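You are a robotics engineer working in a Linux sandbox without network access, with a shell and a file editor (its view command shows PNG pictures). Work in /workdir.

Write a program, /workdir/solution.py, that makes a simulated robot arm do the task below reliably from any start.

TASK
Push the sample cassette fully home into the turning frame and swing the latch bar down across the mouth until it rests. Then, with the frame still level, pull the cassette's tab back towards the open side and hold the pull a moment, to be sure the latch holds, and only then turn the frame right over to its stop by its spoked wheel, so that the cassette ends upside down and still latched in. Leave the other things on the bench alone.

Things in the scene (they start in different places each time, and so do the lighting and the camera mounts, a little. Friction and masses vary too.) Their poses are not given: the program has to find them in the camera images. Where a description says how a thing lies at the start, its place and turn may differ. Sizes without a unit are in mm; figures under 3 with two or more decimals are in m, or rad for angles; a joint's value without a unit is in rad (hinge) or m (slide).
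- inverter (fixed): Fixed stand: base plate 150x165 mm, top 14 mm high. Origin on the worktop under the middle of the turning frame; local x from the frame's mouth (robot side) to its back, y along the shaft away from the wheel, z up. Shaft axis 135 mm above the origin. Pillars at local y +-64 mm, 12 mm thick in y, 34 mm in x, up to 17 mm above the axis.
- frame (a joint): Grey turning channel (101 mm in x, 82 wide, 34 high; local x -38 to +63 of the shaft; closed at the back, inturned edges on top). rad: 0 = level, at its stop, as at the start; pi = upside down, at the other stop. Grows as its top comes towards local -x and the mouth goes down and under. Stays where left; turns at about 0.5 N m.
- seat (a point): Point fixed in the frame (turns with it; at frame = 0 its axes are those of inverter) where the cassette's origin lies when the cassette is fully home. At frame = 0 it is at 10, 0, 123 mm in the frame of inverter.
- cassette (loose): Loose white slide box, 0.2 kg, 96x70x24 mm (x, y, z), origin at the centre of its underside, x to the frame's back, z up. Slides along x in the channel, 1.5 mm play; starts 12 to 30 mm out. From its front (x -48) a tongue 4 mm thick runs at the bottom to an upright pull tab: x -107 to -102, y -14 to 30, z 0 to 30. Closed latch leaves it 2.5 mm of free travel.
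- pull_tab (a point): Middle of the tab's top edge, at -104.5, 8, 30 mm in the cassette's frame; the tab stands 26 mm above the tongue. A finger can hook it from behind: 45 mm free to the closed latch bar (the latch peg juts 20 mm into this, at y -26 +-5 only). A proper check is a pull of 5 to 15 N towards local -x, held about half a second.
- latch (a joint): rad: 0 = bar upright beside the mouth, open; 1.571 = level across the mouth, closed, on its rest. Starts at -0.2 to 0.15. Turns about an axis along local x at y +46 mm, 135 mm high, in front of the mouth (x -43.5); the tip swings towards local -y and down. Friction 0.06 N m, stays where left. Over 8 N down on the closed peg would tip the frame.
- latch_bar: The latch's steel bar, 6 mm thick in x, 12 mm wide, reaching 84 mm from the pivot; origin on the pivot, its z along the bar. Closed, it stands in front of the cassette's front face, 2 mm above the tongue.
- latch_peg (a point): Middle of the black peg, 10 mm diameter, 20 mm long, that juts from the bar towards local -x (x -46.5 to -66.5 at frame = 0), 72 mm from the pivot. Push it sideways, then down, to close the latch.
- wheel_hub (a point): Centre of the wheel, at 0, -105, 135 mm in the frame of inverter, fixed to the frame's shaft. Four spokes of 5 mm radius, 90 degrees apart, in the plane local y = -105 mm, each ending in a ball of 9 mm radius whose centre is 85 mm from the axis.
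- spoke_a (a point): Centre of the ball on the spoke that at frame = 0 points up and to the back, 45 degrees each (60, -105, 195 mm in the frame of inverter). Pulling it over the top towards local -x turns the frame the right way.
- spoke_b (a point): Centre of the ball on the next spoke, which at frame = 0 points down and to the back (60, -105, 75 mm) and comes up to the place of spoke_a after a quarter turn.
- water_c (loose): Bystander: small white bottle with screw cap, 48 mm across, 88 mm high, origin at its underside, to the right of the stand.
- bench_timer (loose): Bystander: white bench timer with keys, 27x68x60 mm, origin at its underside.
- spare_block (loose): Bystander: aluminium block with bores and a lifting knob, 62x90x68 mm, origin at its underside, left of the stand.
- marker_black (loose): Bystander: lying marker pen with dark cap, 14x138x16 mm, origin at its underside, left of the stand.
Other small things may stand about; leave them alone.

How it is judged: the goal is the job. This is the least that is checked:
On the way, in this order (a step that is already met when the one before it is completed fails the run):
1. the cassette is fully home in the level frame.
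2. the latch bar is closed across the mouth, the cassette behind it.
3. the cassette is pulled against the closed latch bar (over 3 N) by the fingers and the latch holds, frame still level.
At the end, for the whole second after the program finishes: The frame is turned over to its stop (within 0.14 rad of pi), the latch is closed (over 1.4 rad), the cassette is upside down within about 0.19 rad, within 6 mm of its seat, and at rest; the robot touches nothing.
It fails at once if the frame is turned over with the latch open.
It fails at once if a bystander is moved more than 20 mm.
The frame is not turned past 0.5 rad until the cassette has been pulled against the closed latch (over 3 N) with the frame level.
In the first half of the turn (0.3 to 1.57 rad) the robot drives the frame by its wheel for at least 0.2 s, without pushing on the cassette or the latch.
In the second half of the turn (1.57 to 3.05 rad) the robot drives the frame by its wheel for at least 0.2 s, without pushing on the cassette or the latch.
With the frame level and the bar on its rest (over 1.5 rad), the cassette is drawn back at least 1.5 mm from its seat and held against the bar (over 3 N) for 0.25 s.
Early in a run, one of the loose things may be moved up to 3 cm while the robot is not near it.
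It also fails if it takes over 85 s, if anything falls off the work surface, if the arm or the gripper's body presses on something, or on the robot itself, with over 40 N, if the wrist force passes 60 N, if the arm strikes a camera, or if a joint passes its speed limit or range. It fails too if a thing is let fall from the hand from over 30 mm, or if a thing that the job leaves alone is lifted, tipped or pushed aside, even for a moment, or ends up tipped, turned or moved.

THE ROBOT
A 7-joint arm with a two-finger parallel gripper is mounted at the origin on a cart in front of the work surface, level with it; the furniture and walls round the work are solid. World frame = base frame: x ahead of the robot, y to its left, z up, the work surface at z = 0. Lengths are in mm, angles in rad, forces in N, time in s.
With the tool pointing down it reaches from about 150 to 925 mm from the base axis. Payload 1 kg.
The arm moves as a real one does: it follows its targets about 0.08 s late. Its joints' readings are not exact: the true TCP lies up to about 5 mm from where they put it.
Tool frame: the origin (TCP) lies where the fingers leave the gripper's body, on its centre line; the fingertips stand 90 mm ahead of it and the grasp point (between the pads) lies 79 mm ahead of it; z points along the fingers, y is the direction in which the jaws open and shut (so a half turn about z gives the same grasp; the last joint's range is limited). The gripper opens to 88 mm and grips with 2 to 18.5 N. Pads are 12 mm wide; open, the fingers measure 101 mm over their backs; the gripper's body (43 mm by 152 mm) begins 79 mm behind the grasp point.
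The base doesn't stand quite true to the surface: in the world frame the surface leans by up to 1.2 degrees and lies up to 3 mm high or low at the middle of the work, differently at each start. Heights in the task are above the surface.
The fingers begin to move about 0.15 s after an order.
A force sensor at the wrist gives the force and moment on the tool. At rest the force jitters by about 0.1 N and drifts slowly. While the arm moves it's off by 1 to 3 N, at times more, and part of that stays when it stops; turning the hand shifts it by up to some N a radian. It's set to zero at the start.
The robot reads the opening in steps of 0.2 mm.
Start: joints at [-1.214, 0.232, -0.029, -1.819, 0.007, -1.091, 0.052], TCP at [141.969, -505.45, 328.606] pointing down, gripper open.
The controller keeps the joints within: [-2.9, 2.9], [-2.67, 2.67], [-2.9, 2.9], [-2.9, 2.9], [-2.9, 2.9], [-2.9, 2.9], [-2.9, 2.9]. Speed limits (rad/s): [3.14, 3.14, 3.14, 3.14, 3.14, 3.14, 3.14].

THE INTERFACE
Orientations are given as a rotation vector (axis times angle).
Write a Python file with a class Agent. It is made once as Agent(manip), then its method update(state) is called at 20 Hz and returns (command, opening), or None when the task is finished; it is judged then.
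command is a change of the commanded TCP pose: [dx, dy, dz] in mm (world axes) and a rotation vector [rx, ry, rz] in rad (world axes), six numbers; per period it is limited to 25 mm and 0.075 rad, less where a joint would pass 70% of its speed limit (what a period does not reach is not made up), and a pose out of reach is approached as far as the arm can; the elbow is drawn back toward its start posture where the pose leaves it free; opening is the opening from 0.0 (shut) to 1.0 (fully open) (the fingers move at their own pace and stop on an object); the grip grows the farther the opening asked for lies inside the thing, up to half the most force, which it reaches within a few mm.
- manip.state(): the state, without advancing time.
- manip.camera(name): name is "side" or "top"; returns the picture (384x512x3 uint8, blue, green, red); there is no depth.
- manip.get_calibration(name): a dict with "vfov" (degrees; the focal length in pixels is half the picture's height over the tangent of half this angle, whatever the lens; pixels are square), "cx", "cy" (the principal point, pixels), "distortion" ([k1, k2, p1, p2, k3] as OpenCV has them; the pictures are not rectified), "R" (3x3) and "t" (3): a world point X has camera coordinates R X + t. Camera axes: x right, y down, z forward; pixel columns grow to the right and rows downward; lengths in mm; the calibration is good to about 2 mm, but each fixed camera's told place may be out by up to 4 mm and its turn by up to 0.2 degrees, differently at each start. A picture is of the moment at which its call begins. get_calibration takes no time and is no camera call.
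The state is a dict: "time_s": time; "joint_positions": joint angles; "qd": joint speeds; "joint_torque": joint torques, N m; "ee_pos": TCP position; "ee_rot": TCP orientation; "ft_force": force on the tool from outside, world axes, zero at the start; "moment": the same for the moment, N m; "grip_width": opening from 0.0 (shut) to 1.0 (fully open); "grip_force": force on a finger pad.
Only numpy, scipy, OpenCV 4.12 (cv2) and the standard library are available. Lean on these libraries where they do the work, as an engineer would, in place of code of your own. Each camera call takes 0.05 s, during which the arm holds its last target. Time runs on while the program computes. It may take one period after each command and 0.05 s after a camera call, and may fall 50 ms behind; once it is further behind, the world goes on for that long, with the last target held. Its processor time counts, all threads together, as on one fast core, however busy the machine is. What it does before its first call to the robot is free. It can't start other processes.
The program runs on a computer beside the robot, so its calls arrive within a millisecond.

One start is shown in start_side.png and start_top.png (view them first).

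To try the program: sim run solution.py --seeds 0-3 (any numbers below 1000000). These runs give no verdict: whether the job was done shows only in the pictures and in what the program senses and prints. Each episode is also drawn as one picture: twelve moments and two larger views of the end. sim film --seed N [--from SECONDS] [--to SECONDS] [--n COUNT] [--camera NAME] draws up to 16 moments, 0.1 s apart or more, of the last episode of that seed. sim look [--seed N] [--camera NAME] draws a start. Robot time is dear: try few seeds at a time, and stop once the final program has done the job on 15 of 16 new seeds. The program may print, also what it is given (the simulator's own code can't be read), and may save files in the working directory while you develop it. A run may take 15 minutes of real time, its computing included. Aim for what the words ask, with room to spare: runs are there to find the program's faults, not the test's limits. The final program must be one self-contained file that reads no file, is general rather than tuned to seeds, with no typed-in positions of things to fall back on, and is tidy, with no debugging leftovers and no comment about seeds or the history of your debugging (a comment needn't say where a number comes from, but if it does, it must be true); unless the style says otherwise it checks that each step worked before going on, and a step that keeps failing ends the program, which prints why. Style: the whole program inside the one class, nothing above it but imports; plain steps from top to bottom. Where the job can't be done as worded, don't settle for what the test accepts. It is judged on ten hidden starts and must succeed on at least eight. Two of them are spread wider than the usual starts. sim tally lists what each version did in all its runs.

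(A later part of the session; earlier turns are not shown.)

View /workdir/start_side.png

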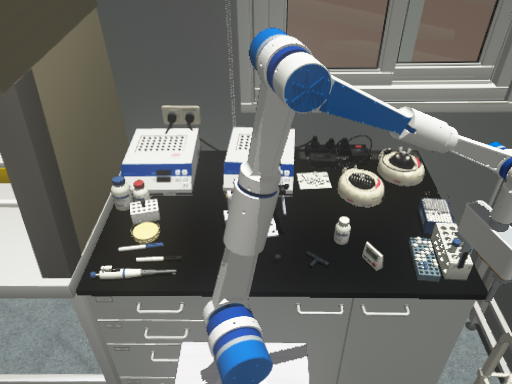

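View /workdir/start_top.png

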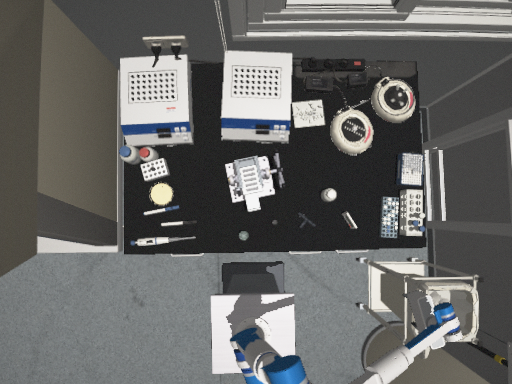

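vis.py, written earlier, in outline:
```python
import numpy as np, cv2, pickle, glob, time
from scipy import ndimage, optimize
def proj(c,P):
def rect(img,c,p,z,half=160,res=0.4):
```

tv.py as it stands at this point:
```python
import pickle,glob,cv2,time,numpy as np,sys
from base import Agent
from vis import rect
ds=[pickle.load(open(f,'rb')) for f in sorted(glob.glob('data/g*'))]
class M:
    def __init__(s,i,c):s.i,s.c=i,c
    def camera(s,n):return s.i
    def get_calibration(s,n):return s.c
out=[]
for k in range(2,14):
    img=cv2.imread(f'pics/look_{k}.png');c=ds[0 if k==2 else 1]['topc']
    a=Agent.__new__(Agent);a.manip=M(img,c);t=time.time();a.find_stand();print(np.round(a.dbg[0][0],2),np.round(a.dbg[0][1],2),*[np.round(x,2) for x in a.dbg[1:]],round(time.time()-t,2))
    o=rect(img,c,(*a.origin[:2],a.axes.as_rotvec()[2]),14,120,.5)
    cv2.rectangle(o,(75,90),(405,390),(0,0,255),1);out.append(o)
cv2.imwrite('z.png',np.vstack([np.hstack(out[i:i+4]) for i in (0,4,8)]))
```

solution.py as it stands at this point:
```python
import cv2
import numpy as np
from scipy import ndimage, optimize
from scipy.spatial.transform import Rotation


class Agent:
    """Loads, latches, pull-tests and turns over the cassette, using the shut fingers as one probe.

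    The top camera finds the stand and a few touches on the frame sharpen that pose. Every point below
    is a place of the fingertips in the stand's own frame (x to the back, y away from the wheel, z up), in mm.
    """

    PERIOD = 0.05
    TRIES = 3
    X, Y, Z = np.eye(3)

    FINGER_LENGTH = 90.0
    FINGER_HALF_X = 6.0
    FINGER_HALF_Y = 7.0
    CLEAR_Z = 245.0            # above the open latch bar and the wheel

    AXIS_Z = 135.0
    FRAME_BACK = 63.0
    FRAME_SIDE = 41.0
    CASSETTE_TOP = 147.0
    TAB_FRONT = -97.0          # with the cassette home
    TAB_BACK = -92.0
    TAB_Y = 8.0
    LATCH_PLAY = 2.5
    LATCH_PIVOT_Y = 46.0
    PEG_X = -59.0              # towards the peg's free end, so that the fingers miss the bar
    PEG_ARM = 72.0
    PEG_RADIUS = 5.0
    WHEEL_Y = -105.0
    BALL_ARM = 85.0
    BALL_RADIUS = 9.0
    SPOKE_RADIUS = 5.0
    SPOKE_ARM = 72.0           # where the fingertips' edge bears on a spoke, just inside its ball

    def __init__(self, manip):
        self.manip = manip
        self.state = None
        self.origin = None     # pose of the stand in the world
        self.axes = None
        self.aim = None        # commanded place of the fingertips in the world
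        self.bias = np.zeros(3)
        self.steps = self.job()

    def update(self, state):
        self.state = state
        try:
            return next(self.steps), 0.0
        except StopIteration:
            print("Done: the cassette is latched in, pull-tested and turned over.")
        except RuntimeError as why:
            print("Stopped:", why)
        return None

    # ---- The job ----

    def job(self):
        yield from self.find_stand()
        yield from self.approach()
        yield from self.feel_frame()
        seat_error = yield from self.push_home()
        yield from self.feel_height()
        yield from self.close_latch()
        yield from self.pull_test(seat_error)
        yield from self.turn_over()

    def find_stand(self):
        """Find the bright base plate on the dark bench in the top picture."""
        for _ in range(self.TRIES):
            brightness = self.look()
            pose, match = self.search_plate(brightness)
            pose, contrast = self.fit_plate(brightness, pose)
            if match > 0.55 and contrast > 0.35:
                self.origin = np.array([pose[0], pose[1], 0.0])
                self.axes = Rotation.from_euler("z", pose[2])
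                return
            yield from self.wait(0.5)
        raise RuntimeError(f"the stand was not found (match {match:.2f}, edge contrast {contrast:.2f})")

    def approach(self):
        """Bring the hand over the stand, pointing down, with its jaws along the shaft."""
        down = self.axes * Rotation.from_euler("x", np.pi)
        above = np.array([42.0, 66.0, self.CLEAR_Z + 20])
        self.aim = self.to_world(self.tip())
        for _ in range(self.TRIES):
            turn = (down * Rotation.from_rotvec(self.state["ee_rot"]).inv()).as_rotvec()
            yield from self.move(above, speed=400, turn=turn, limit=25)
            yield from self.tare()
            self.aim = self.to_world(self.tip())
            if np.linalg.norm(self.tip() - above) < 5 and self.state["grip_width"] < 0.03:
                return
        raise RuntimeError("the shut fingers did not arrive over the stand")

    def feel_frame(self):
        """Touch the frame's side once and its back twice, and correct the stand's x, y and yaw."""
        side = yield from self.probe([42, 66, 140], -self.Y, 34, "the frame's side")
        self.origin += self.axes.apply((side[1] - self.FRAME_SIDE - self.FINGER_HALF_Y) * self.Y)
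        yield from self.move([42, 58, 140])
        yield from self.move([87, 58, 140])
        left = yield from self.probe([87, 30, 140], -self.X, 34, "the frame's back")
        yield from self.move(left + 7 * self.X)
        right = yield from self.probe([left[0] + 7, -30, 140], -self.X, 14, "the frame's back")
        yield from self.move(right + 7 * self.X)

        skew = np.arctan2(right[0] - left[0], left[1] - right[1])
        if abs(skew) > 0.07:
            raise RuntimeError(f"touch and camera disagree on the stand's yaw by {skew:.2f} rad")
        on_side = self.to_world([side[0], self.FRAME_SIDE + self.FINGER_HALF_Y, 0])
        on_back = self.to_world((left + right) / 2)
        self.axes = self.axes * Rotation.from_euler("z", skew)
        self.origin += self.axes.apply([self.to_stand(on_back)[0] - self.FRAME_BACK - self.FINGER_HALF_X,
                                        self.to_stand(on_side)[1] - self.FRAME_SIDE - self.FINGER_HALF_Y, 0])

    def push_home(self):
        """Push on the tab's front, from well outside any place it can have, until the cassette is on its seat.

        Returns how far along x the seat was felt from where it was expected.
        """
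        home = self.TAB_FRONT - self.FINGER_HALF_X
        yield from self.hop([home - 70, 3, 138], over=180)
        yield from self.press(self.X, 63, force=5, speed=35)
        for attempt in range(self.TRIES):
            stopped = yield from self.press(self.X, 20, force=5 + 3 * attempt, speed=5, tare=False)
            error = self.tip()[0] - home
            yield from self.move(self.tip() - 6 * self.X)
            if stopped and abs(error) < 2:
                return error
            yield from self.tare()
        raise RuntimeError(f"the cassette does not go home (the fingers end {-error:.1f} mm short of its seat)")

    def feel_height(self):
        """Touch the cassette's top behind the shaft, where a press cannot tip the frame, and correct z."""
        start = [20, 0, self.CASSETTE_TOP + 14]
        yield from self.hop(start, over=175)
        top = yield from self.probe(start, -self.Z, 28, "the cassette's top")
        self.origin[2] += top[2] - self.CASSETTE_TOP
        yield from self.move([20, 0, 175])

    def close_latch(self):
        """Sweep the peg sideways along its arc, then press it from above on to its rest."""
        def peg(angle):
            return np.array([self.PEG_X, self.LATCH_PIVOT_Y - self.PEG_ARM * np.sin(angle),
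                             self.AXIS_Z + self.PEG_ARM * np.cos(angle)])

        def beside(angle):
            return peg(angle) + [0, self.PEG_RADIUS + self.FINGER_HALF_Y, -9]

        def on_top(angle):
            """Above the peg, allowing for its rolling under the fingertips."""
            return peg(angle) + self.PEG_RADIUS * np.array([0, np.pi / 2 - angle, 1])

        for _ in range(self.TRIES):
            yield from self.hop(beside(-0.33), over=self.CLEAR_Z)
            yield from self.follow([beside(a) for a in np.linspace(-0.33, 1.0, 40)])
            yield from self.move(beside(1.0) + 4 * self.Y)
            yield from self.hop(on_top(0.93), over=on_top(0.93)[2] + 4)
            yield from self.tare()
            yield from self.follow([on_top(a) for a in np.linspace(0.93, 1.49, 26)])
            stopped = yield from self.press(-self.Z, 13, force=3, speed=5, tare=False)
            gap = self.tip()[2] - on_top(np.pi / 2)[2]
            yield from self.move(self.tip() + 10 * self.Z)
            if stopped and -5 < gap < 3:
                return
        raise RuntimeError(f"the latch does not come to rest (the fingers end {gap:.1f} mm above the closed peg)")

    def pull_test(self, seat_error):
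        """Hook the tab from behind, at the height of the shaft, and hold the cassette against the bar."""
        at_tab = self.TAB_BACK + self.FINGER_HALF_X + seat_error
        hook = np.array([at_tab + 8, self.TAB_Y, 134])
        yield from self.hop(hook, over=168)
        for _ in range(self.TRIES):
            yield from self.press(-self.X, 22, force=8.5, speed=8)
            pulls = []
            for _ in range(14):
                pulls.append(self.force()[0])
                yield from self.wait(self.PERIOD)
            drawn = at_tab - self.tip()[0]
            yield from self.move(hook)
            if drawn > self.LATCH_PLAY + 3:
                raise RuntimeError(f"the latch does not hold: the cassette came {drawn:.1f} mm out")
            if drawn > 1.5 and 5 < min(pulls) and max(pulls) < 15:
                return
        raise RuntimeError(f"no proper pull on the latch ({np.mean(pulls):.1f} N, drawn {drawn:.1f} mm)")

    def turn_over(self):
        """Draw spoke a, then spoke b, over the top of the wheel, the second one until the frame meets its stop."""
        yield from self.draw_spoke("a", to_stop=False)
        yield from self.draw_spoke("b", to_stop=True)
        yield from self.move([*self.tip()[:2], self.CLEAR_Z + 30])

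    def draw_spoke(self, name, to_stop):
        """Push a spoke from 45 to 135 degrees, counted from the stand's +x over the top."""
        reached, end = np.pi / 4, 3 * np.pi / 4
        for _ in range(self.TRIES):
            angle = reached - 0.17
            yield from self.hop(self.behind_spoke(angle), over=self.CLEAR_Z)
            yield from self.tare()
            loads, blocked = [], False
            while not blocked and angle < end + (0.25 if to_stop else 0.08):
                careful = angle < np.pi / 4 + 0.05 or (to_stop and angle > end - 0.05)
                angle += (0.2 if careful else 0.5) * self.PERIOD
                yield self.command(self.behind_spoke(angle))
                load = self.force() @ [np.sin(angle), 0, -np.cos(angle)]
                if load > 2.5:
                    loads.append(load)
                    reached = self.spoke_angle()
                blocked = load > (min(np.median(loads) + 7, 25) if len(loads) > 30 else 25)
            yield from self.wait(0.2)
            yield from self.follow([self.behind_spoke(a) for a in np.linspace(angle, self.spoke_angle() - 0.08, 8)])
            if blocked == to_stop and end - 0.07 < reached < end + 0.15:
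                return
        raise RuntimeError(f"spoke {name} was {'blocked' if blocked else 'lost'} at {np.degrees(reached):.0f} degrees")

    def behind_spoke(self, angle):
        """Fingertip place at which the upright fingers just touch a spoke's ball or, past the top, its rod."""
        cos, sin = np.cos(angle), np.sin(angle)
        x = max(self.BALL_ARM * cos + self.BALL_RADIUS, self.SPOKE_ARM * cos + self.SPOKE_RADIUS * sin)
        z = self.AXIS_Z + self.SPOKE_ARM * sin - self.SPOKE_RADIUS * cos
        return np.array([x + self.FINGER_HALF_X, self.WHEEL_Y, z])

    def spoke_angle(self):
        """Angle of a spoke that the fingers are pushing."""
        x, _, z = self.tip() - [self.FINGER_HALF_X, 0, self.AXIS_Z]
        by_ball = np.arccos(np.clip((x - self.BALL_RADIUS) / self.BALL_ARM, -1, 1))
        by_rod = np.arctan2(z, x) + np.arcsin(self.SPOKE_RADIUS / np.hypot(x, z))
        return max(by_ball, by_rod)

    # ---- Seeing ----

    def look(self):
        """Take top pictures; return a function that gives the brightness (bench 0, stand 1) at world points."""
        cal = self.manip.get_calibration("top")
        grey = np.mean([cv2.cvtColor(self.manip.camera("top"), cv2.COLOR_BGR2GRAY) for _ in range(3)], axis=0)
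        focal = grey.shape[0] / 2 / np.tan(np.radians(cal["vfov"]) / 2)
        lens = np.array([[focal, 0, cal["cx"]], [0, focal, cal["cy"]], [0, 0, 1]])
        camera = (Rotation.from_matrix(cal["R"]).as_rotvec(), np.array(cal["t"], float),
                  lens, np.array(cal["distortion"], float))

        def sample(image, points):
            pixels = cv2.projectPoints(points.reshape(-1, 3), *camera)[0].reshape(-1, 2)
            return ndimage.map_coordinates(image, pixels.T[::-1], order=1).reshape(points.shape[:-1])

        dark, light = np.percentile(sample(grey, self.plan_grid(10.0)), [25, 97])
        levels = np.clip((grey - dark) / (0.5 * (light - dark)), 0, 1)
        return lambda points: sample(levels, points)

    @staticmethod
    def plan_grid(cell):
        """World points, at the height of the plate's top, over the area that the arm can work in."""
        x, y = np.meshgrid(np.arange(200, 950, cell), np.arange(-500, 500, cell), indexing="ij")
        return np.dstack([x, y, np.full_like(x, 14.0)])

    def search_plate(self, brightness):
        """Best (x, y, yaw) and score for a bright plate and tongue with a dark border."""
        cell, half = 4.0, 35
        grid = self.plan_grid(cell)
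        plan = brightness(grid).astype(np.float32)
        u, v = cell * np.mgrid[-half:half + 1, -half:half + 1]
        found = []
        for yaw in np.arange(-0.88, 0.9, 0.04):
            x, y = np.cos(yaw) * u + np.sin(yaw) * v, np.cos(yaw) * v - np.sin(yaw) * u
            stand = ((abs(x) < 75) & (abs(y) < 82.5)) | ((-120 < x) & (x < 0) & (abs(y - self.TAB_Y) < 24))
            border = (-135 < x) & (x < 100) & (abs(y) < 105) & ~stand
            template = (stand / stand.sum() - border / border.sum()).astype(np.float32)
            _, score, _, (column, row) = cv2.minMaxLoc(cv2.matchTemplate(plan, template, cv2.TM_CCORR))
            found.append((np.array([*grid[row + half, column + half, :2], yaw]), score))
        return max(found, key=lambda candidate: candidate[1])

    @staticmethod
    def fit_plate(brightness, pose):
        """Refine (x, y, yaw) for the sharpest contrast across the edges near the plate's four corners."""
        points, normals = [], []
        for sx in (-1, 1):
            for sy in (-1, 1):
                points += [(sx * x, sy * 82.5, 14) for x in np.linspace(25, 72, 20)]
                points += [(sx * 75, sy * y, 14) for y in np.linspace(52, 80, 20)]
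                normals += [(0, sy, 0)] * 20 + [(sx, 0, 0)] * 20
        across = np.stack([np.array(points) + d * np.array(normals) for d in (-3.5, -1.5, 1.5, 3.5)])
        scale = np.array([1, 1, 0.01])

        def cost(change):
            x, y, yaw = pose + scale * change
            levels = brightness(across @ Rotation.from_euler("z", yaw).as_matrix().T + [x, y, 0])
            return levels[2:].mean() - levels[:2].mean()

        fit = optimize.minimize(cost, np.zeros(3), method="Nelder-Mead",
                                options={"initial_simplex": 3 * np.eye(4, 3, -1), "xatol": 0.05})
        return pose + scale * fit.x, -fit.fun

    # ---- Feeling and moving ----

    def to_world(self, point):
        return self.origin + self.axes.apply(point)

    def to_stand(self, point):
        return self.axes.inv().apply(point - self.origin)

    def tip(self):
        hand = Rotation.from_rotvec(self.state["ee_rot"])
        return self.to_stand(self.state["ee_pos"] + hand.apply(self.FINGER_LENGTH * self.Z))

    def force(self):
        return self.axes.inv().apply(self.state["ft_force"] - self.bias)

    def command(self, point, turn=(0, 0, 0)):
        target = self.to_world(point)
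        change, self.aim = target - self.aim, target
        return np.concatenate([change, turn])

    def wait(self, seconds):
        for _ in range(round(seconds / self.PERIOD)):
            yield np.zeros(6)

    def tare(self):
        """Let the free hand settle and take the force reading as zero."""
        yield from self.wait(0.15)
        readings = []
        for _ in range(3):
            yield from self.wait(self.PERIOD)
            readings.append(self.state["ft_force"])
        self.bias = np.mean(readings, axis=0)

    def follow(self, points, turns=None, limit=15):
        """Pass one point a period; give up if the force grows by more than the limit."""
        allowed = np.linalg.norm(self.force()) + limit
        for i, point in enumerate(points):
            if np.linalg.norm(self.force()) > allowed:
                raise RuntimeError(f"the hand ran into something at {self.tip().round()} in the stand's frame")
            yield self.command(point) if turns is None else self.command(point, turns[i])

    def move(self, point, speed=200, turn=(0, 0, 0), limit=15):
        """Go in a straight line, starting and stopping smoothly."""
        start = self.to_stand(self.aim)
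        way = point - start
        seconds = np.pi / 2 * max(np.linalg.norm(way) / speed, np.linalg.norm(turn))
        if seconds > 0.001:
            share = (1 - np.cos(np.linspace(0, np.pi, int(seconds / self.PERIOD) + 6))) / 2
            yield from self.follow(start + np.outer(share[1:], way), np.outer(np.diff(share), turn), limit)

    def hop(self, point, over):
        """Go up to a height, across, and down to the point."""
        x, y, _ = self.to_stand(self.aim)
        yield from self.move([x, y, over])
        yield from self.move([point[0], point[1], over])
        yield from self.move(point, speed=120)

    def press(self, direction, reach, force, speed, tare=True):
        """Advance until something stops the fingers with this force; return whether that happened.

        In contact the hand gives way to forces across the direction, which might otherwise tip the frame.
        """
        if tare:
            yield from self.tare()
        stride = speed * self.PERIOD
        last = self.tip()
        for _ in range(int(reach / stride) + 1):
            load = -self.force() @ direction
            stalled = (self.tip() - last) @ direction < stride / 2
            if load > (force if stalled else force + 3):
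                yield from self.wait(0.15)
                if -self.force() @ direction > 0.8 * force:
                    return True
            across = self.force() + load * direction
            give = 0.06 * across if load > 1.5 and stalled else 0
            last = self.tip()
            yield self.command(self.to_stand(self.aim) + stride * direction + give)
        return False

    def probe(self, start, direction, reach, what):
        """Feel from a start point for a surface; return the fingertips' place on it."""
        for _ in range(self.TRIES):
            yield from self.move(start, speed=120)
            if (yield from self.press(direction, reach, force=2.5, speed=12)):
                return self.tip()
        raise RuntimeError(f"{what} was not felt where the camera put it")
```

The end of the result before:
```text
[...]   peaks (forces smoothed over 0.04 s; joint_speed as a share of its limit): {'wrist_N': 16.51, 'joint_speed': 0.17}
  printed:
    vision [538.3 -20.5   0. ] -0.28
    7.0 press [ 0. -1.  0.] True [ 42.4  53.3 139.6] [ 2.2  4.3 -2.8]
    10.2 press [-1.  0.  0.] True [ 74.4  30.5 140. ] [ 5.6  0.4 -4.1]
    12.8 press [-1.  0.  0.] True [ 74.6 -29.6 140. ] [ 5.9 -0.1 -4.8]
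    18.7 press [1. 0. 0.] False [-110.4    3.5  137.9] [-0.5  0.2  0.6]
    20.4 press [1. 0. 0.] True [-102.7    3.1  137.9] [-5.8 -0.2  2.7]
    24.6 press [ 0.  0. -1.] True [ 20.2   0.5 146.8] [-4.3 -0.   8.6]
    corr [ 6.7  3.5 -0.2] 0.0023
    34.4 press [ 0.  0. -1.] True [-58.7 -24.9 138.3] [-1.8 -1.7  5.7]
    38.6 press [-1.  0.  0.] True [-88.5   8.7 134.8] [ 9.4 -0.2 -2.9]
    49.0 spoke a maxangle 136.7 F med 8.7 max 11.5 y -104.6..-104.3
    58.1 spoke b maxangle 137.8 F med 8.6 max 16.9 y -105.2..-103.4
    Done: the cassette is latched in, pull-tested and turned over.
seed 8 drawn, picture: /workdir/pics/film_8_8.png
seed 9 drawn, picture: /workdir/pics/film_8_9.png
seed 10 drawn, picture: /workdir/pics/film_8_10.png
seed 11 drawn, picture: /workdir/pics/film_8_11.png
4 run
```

```bash
cd /workdir; python3 - <<'E'
s=open('solution.py').read()
a="            stopped = yield from self.press(self.X, 20, force"
assert a in s
s=s.replace(a,"            reach = home - self.tip()[0] + 10\n            stopped = yield from self.press(self.X, reach, force")
open('solution.py','w').write(s)
E
mkdir -p looks; for s in $(seq 100 139); do f=$(sim look --seed $s --camera top | sed 's/picture: //'); cp $f looks/$s.png; done
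cat > tv.py <<'E'
import pickle,glob,cv2,time,numpy as np
from solution import Agent
from vis import rect,proj
c=pickle.load(open(sorted(glob.glob('data/g*'))[1],'rb'))['topc']
class M:
    def __init__(s,i):s.i=i
    def camera(s,n):return s.i
    def get_calibration(s,n):return c
def run(img):
    a=Agent(M(img));b=a.look();p,m=a.search_plate(b);p,k=a.fit_plate(b,p);return p,m,k
out=[];R=[];E=[];rng=np.random.default_rng(0)
for f in sorted(glob.glob('looks/*')):
    img=cv2.imread(f);p,m,k=run(img);R.append([*p,m,k])
    o=rect(img,c,p,14,120,1.);cv2.rectangle(o,(37,45),(202,195),(0,0,255),1);out.append(o)
    u=proj(c,[p[0],p[1],14])[0];ang=rng.uniform(-20,20);sh=rng.uniform(-15,15,2)
    A=cv2.getRotationMatrix2D(tuple(u),ang,1);A[:,2]+=sh
    q,m,k=run((cv2.warpAffine(img,A,(512,384))*rng.uniform(.4,1.1)).clip(0,255).astype('u1'))
    E.append([*(proj(c,[q[0],q[1],14])[0]-u-sh),q[2]-p[2]-np.radians(ang),m,k])
np.set_printoptions(suppress=True,precision=3)
print(np.min(R,0),np.max(R,0));print(np.min(E,0),np.max(E,0))
cv2.imwrite('z.png',np.vstack([np.hstack(out[i:i+8]) for i in range(0,40,8)]))
ims=[]
for f in sorted(glob.glob('data/r_*')):
    L,p,o,yaw,cs,ct=pickle.load(open(f,'rb'));col=[]
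    for im,cc in zip(p,(cs,ct)):
        u,v=proj(cc,o+[0,0,120])[0].astype(int);col.append(cv2.resize(im[v-45:v+45,u-45:u+45],None,fx=4,fy=4,interpolation=cv2.INTER_CUBIC))
    ims.append(np.vstack(col))
cv2.imwrite('p.png',np.hstack(ims))
E
python3 tv.py
```

View /workdir/z.png

View /workdir/p.png

```text
[ 495.808 -116.511   -0.312    0.688    0.606] [603.601 136.651   0.301   0.899   0.892]
[-0.128 -0.169 -0.004  0.685  0.53 ] [0.2   0.076 0.004 0.896 0.779]
```

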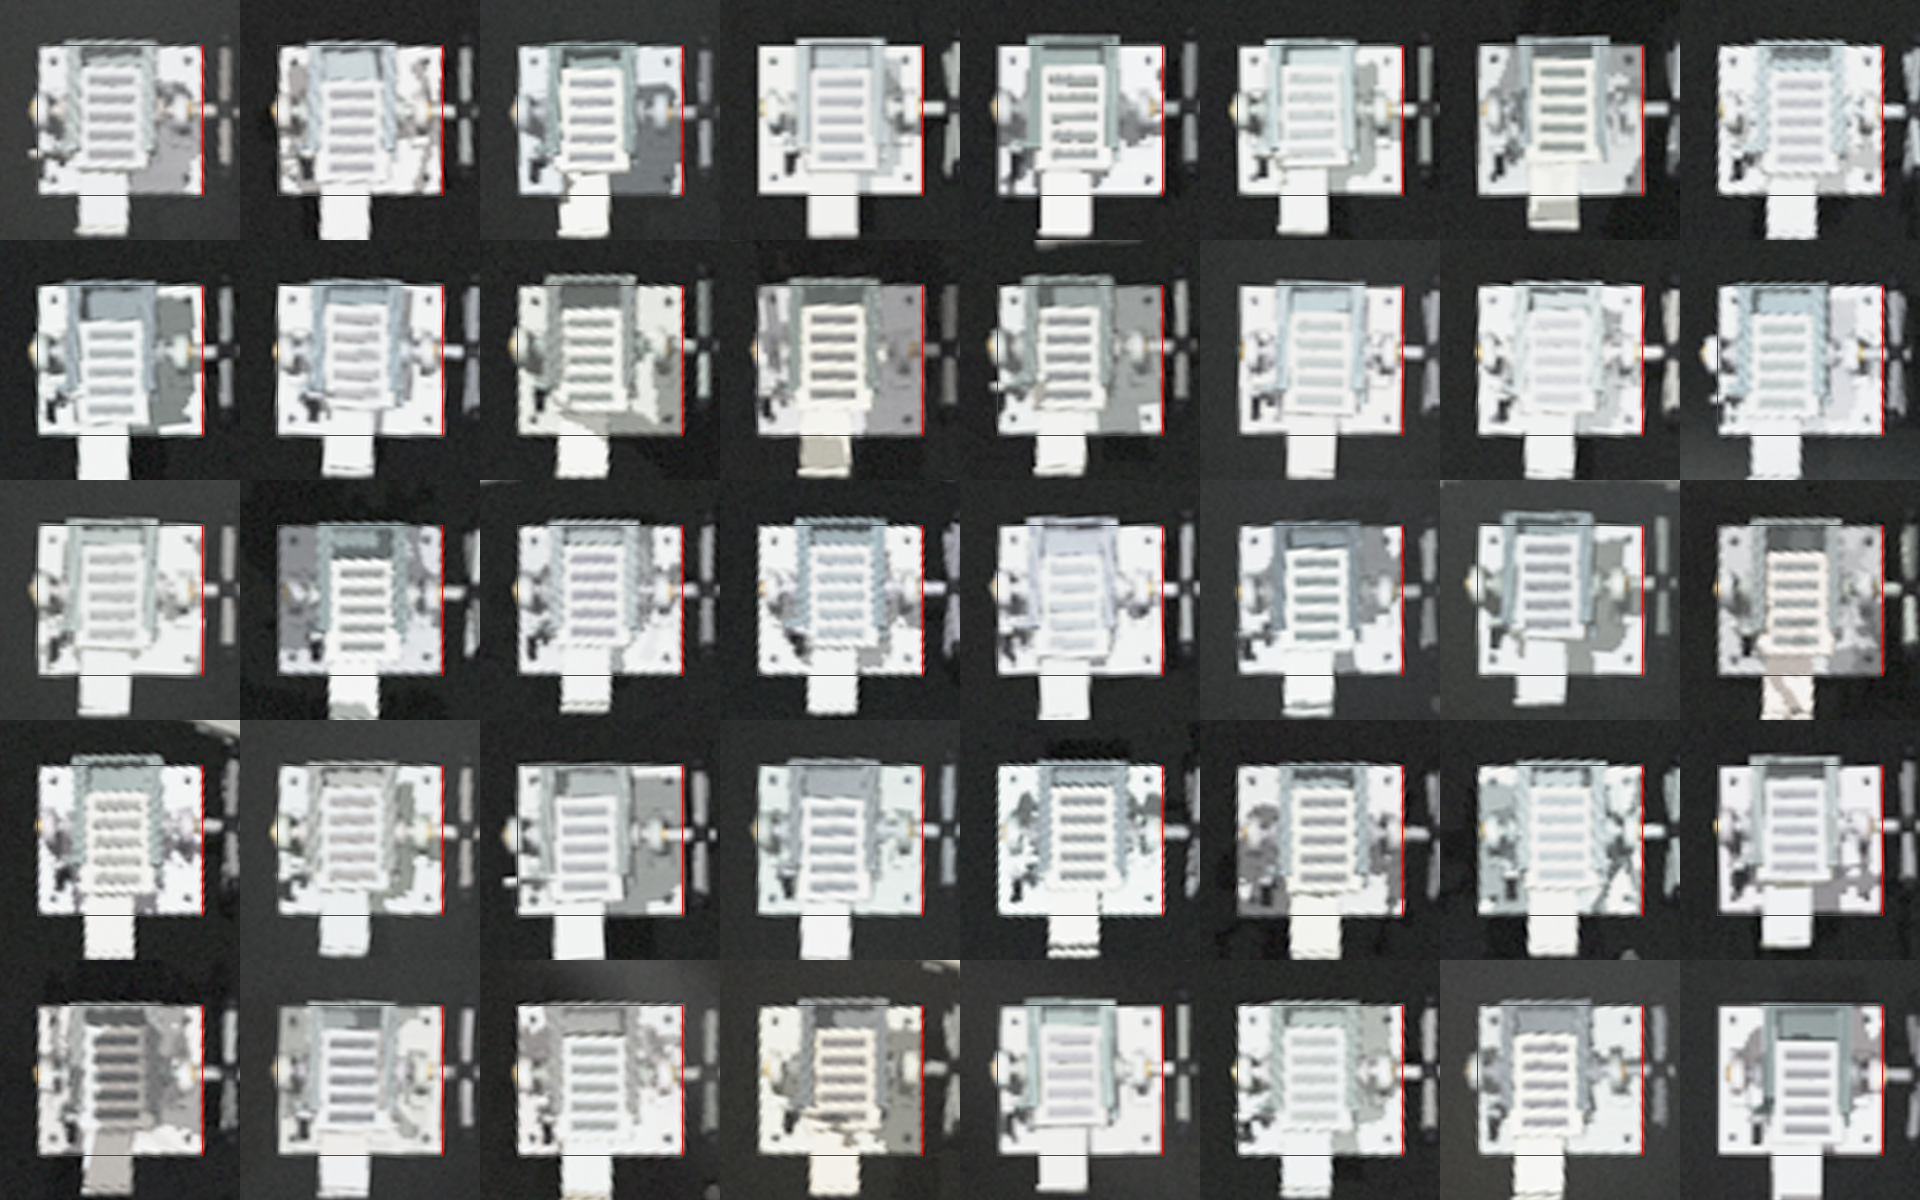

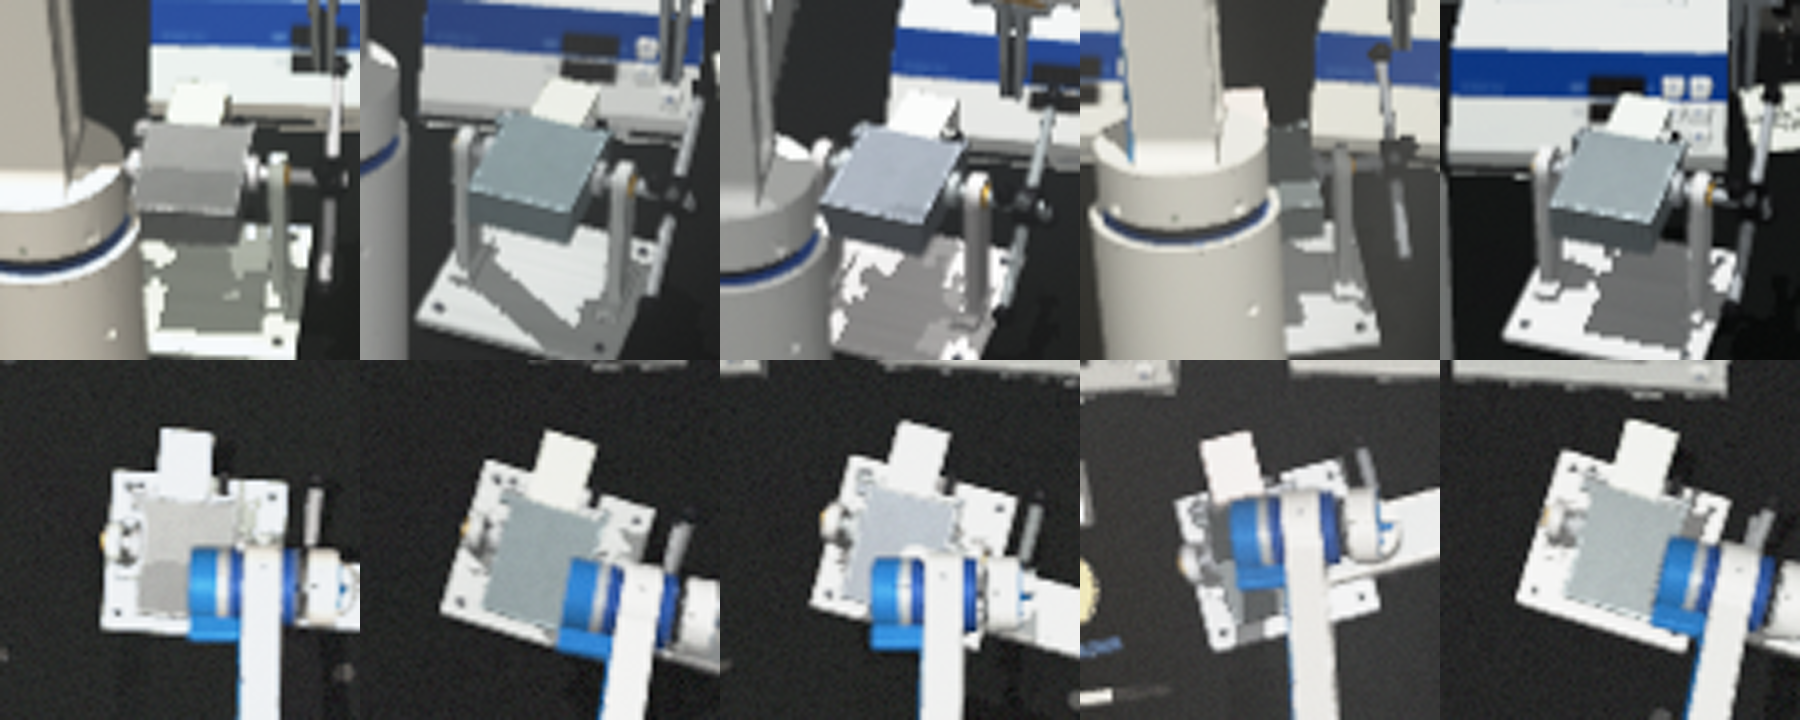

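```bash
cd /workdir; cat > tv2.py <<'E'
exec(open('tv.py').read().split('out=[]')[0])
np.set_printoptions(suppress=True,precision=2)
R=[]
for f in sorted(glob.glob('looks/*')):
    img=cv2.imread(f);p,m,k=run(img)
    u=proj(c,[p[0],p[1],14])[0].astype(int);cv2.circle(img,tuple(map(int,u)),40,(38,38,38),-1)
    q,m2,k2=run(img);R.append([m-m2,m,k,m2,k2,*q])
R=np.array(R);print(R[np.argsort(R[:,0])][:8],R[:,3:5].max(0))
E
python3 tv2.py
```

```text
[[   0.25    0.69    0.61    0.44    0.13  764.22 -366.75    0.88]
 [   0.29    0.69    0.65    0.4     0.29  780.41    3.64   -0.05]
 [   0.29    0.86    0.7     0.57    0.14  730.71 -353.57    0.89]
 [   0.32    0.79    0.67    0.47    0.16  764.97 -369.63    0.89]
 [   0.34    0.84    0.75    0.5     0.13  752.39 -364.64    0.92]
 [   0.34    0.87    0.78    0.53    0.12  743.56 -365.82    0.93]
 [   0.35    0.81    0.65    0.46    0.12  739.52 -362.74    0.89]
 [   0.35    0.71    0.64    0.36    0.19  777.82   19.51   -0.13]] [0.57 0.32]
```

```bash
cd /workdir; sed -i 's/match > 0.55 and contrast > 0.35/match > 0.5 and contrast > 0.4/' solution.py; sim run solution.py --seeds 2000-2007
```

```text
seed 2000: ran (60.3 s)
  peaks (forces smoothed over 0.04 s; joint_speed as a share of its limit): {'wrist_N': 17.1, 'joint_speed': 0.17}
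  printed:
    Done: the cassette is latched in, pull-tested and turned over.
seed 2001: ran (60.85 s)
  peaks (forces smoothed over 0.04 s; joint_speed as a share of its limit): {'wrist_N': 18.7, 'joint_speed': 0.18}
  printed:
    Done: the cassette is latched in, pull-tested and turned over.
seed 2002: ran (61.0 s)
  peaks (forces smoothed over 0.04 s; joint_speed as a share of its limit): {'wrist_N': 17.1, 'joint_speed': 0.17}
  printed:
    Done: the cassette is latched in, pull-tested and turned over.
seed 2003: ran (60.7 s)
  peaks (forces smoothed over 0.04 s; joint_speed as a share of its limit): {'wrist_N': 15.96, 'joint_speed': 0.18}
  printed:
    Done: the cassette is latched in, pull-tested and turned over.
seed 2004: ran (60.3 s)
  peaks (forces smoothed over 0.04 s; joint_speed as a share of its limit): {'wrist_N': 17.14, 'joint_speed': 0.17}
  printed:
    Done: the cassette is latched in, pull-tested and turned over.
seed 2005: ran (61.75 s)
  peaks (forces smoothed over 0.04 s; joint_speed as a share of its limit): {'wrist_N': 16.16, 'joint_speed': 0.18}
  printed:
    Done: the cassette is latched in, pull-tested and turned over.
seed 2006: ran (62.0 s)
  peaks (forces smoothed over 0.04 s; joint_speed as a share of its limit): {'wrist_N': 15.73, 'joint_speed': 0.18}
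  printed:
    Done: the cassette is latched in, pull-tested and turned over.
seed 2007: ran (61.3 s)
  peaks (forces smoothed over 0.04 s; joint_speed as a share of its limit): {'wrist_N': 15.45, 'joint_speed': 0.18}
  printed:
    Done: the cassette is latched in, pull-tested and turned over.
seed 2000 drawn, picture: /workdir/pics/film_16_2000.png
seed 2001 drawn, picture: /workdir/pics/film_16_2001.png
seed 2002 drawn, picture: /workdir/pics/film_16_2002.png
seed 2003 drawn, picture: /workdir/pics/film_16_2003.png
seed 2004 drawn, picture: /workdir/pics/film_16_2004.png
seed 2005 drawn, picture: /workdir/pics/film_16_2005.png
seed 2006 drawn, picture: /workdir/pics/film_16_2006.png
seed 2007 drawn, picture: /workdir/pics/film_16_2007.png
8 run
```

```bash
cd /workdir; sim run solution.py --seeds 2008-2015 | grep -v drawn; sim tally; python3 -c "
import cv2,glob,numpy as np
fs=sorted(glob.glob('pics/film_*_20[01]?.png'));o=[]
for f in fs:
    i=cv2.imread(f);o.append(cv2.resize(np.hstack([i[825:955,230:370],i[835:965,820:960]]),None,fx=1.7,fy=1.7,interpolation=cv2.INTER_CUBIC))
print(len(o));cv2.imwrite('z.png',np.vstack([np.hstack(o[i:i+4]) for i in range(0,16,4)]))"
```

View /workdir/z.png

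```text
seed 2008: ran (60.2 s)
  peaks (forces smoothed over 0.04 s; joint_speed as a share of its limit): {'wrist_N': 17.08, 'joint_speed': 0.18}
  printed:
    Done: the cassette is latched in, pull-tested and turned over.
seed 2009: ran (60.55 s)
  peaks (forces smoothed over 0.04 s; joint_speed as a share of its limit): {'wrist_N': 17.65, 'joint_speed': 0.18}
  printed:
    Done: the cassette is latched in, pull-tested and turned over.
seed 2010: ran (60.8 s)
  peaks (forces smoothed over 0.04 s; joint_speed as a share of its limit): {'wrist_N': 17.44, 'joint_speed': 0.17}
  printed:
    Done: the cassette is latched in, pull-tested and turned over.
seed 2011: ran (60.45 s)
  peaks (forces smoothed over 0.04 s; joint_speed as a share of its limit): {'wrist_N': 16.12, 'joint_speed': 0.17}
  printed:
    Done: the cassette is latched in, pull-tested and turned over.
seed 2012: ran (60.1 s)
  peaks (forces smoothed over 0.04 s; joint_speed as a share of its limit): {'wrist_N': 17.03, 'joint_speed': 0.17}
  printed:
    Done: the cassette is latched in, pull-tested and turned over.
seed 2013: ran (59.95 s)
  peaks (forces smoothed over 0.04 s; joint_speed as a share of its limit): {'wrist_N': 17.34, 'joint_speed': 0.17}
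  printed:
    Done: the cassette is latched in, pull-tested and turned over.
seed 2014: ran (60.25 s)
  peaks (forces smoothed over 0.04 s; joint_speed as a share of its limit): {'wrist_N': 15.45, 'joint_speed': 0.18}
  printed:
    Done: the cassette is latched in, pull-tested and turned over.
seed 2015: ran (60.7 s)
  peaks (forces smoothed over 0.04 s; joint_speed as a share of its limit): {'wrist_N': 18.26, 'joint_speed': 0.17}
  printed:
    Done: the cassette is latched in, pull-tested and turned over.
8 run
version 1, grab.py: 2 runs, on seeds 0-1; peak wrist force 0 N, highest fall 0 mm, largest shift of a thing to be left alone 0 mm
version 2, probe.py: 1 runs, on seeds 0; peak wrist force 12 N, highest fall 0 mm, largest shift of a thing to be left alone 0 mm
version 3, dev.py: 1 runs, on seeds 0; peak wrist force 16 N, highest fall 0 mm, largest shift of a thing to be left alone 0 mm
version 4, dev.py: 4 runs, on seeds 8-11; peak wrist force 18 N, highest fall 0 mm, largest shift of a thing to be left alone 0 mm
version 5, solution.py as it stands: 16 runs, on seeds 2000-2015; peak wrist force 19 N, highest fall 0 mm, largest shift of a thing to be left alone 0 mm
16
```

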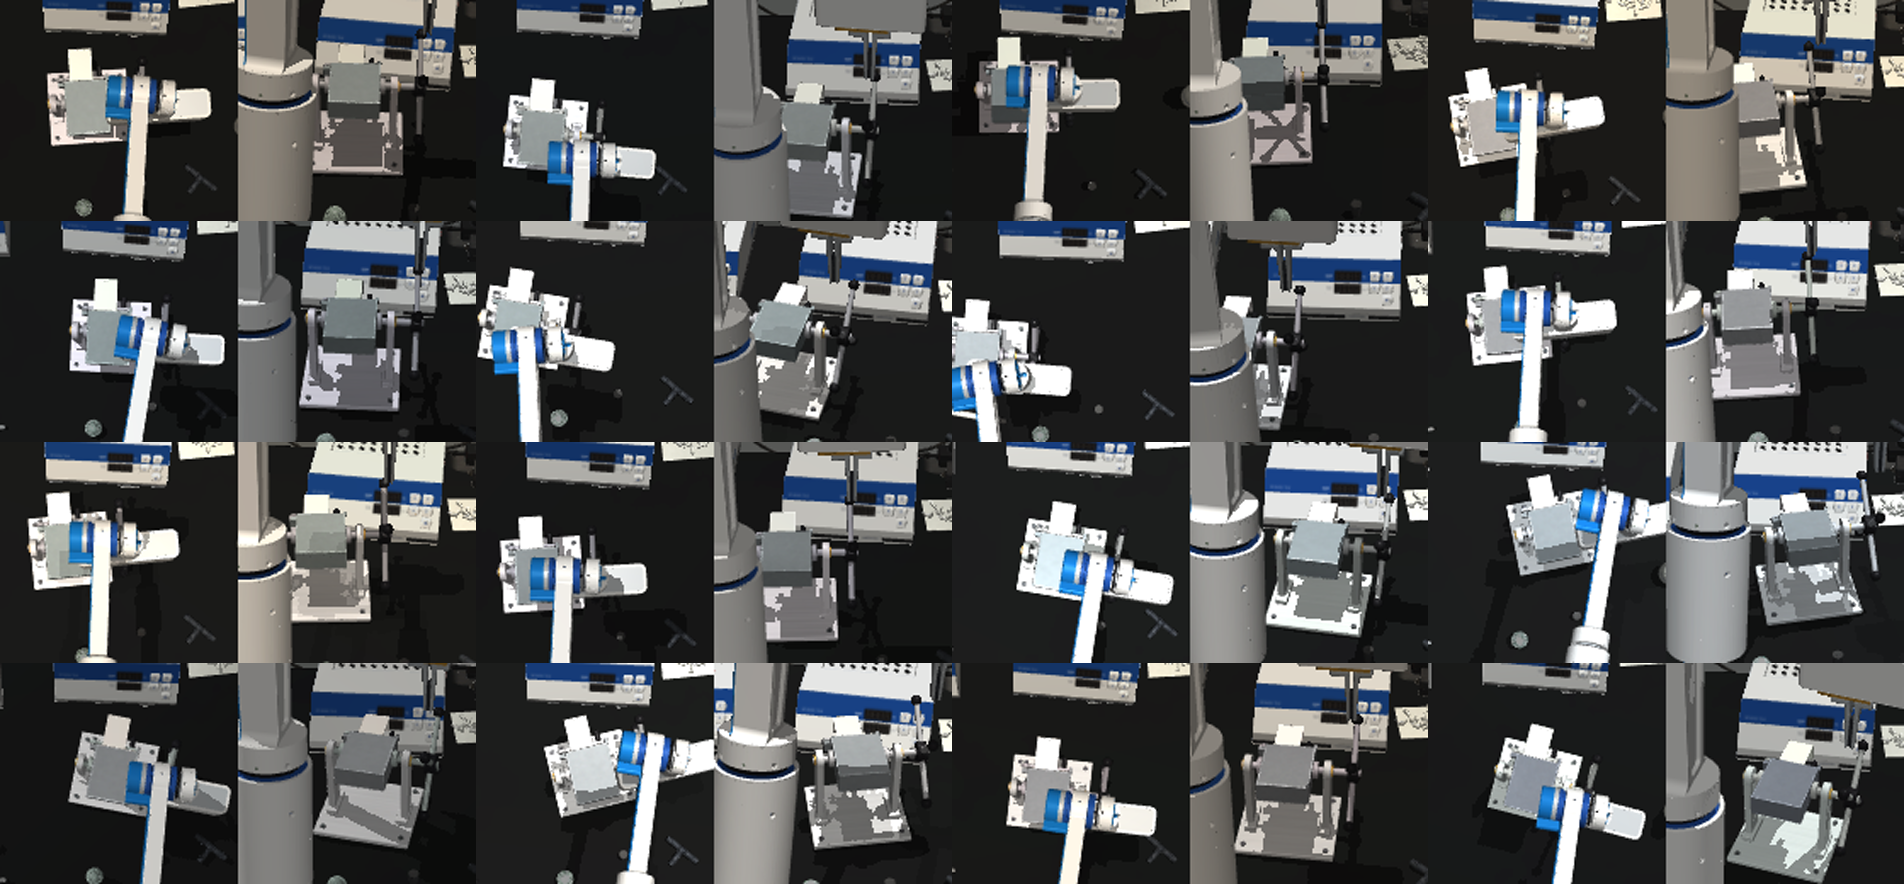

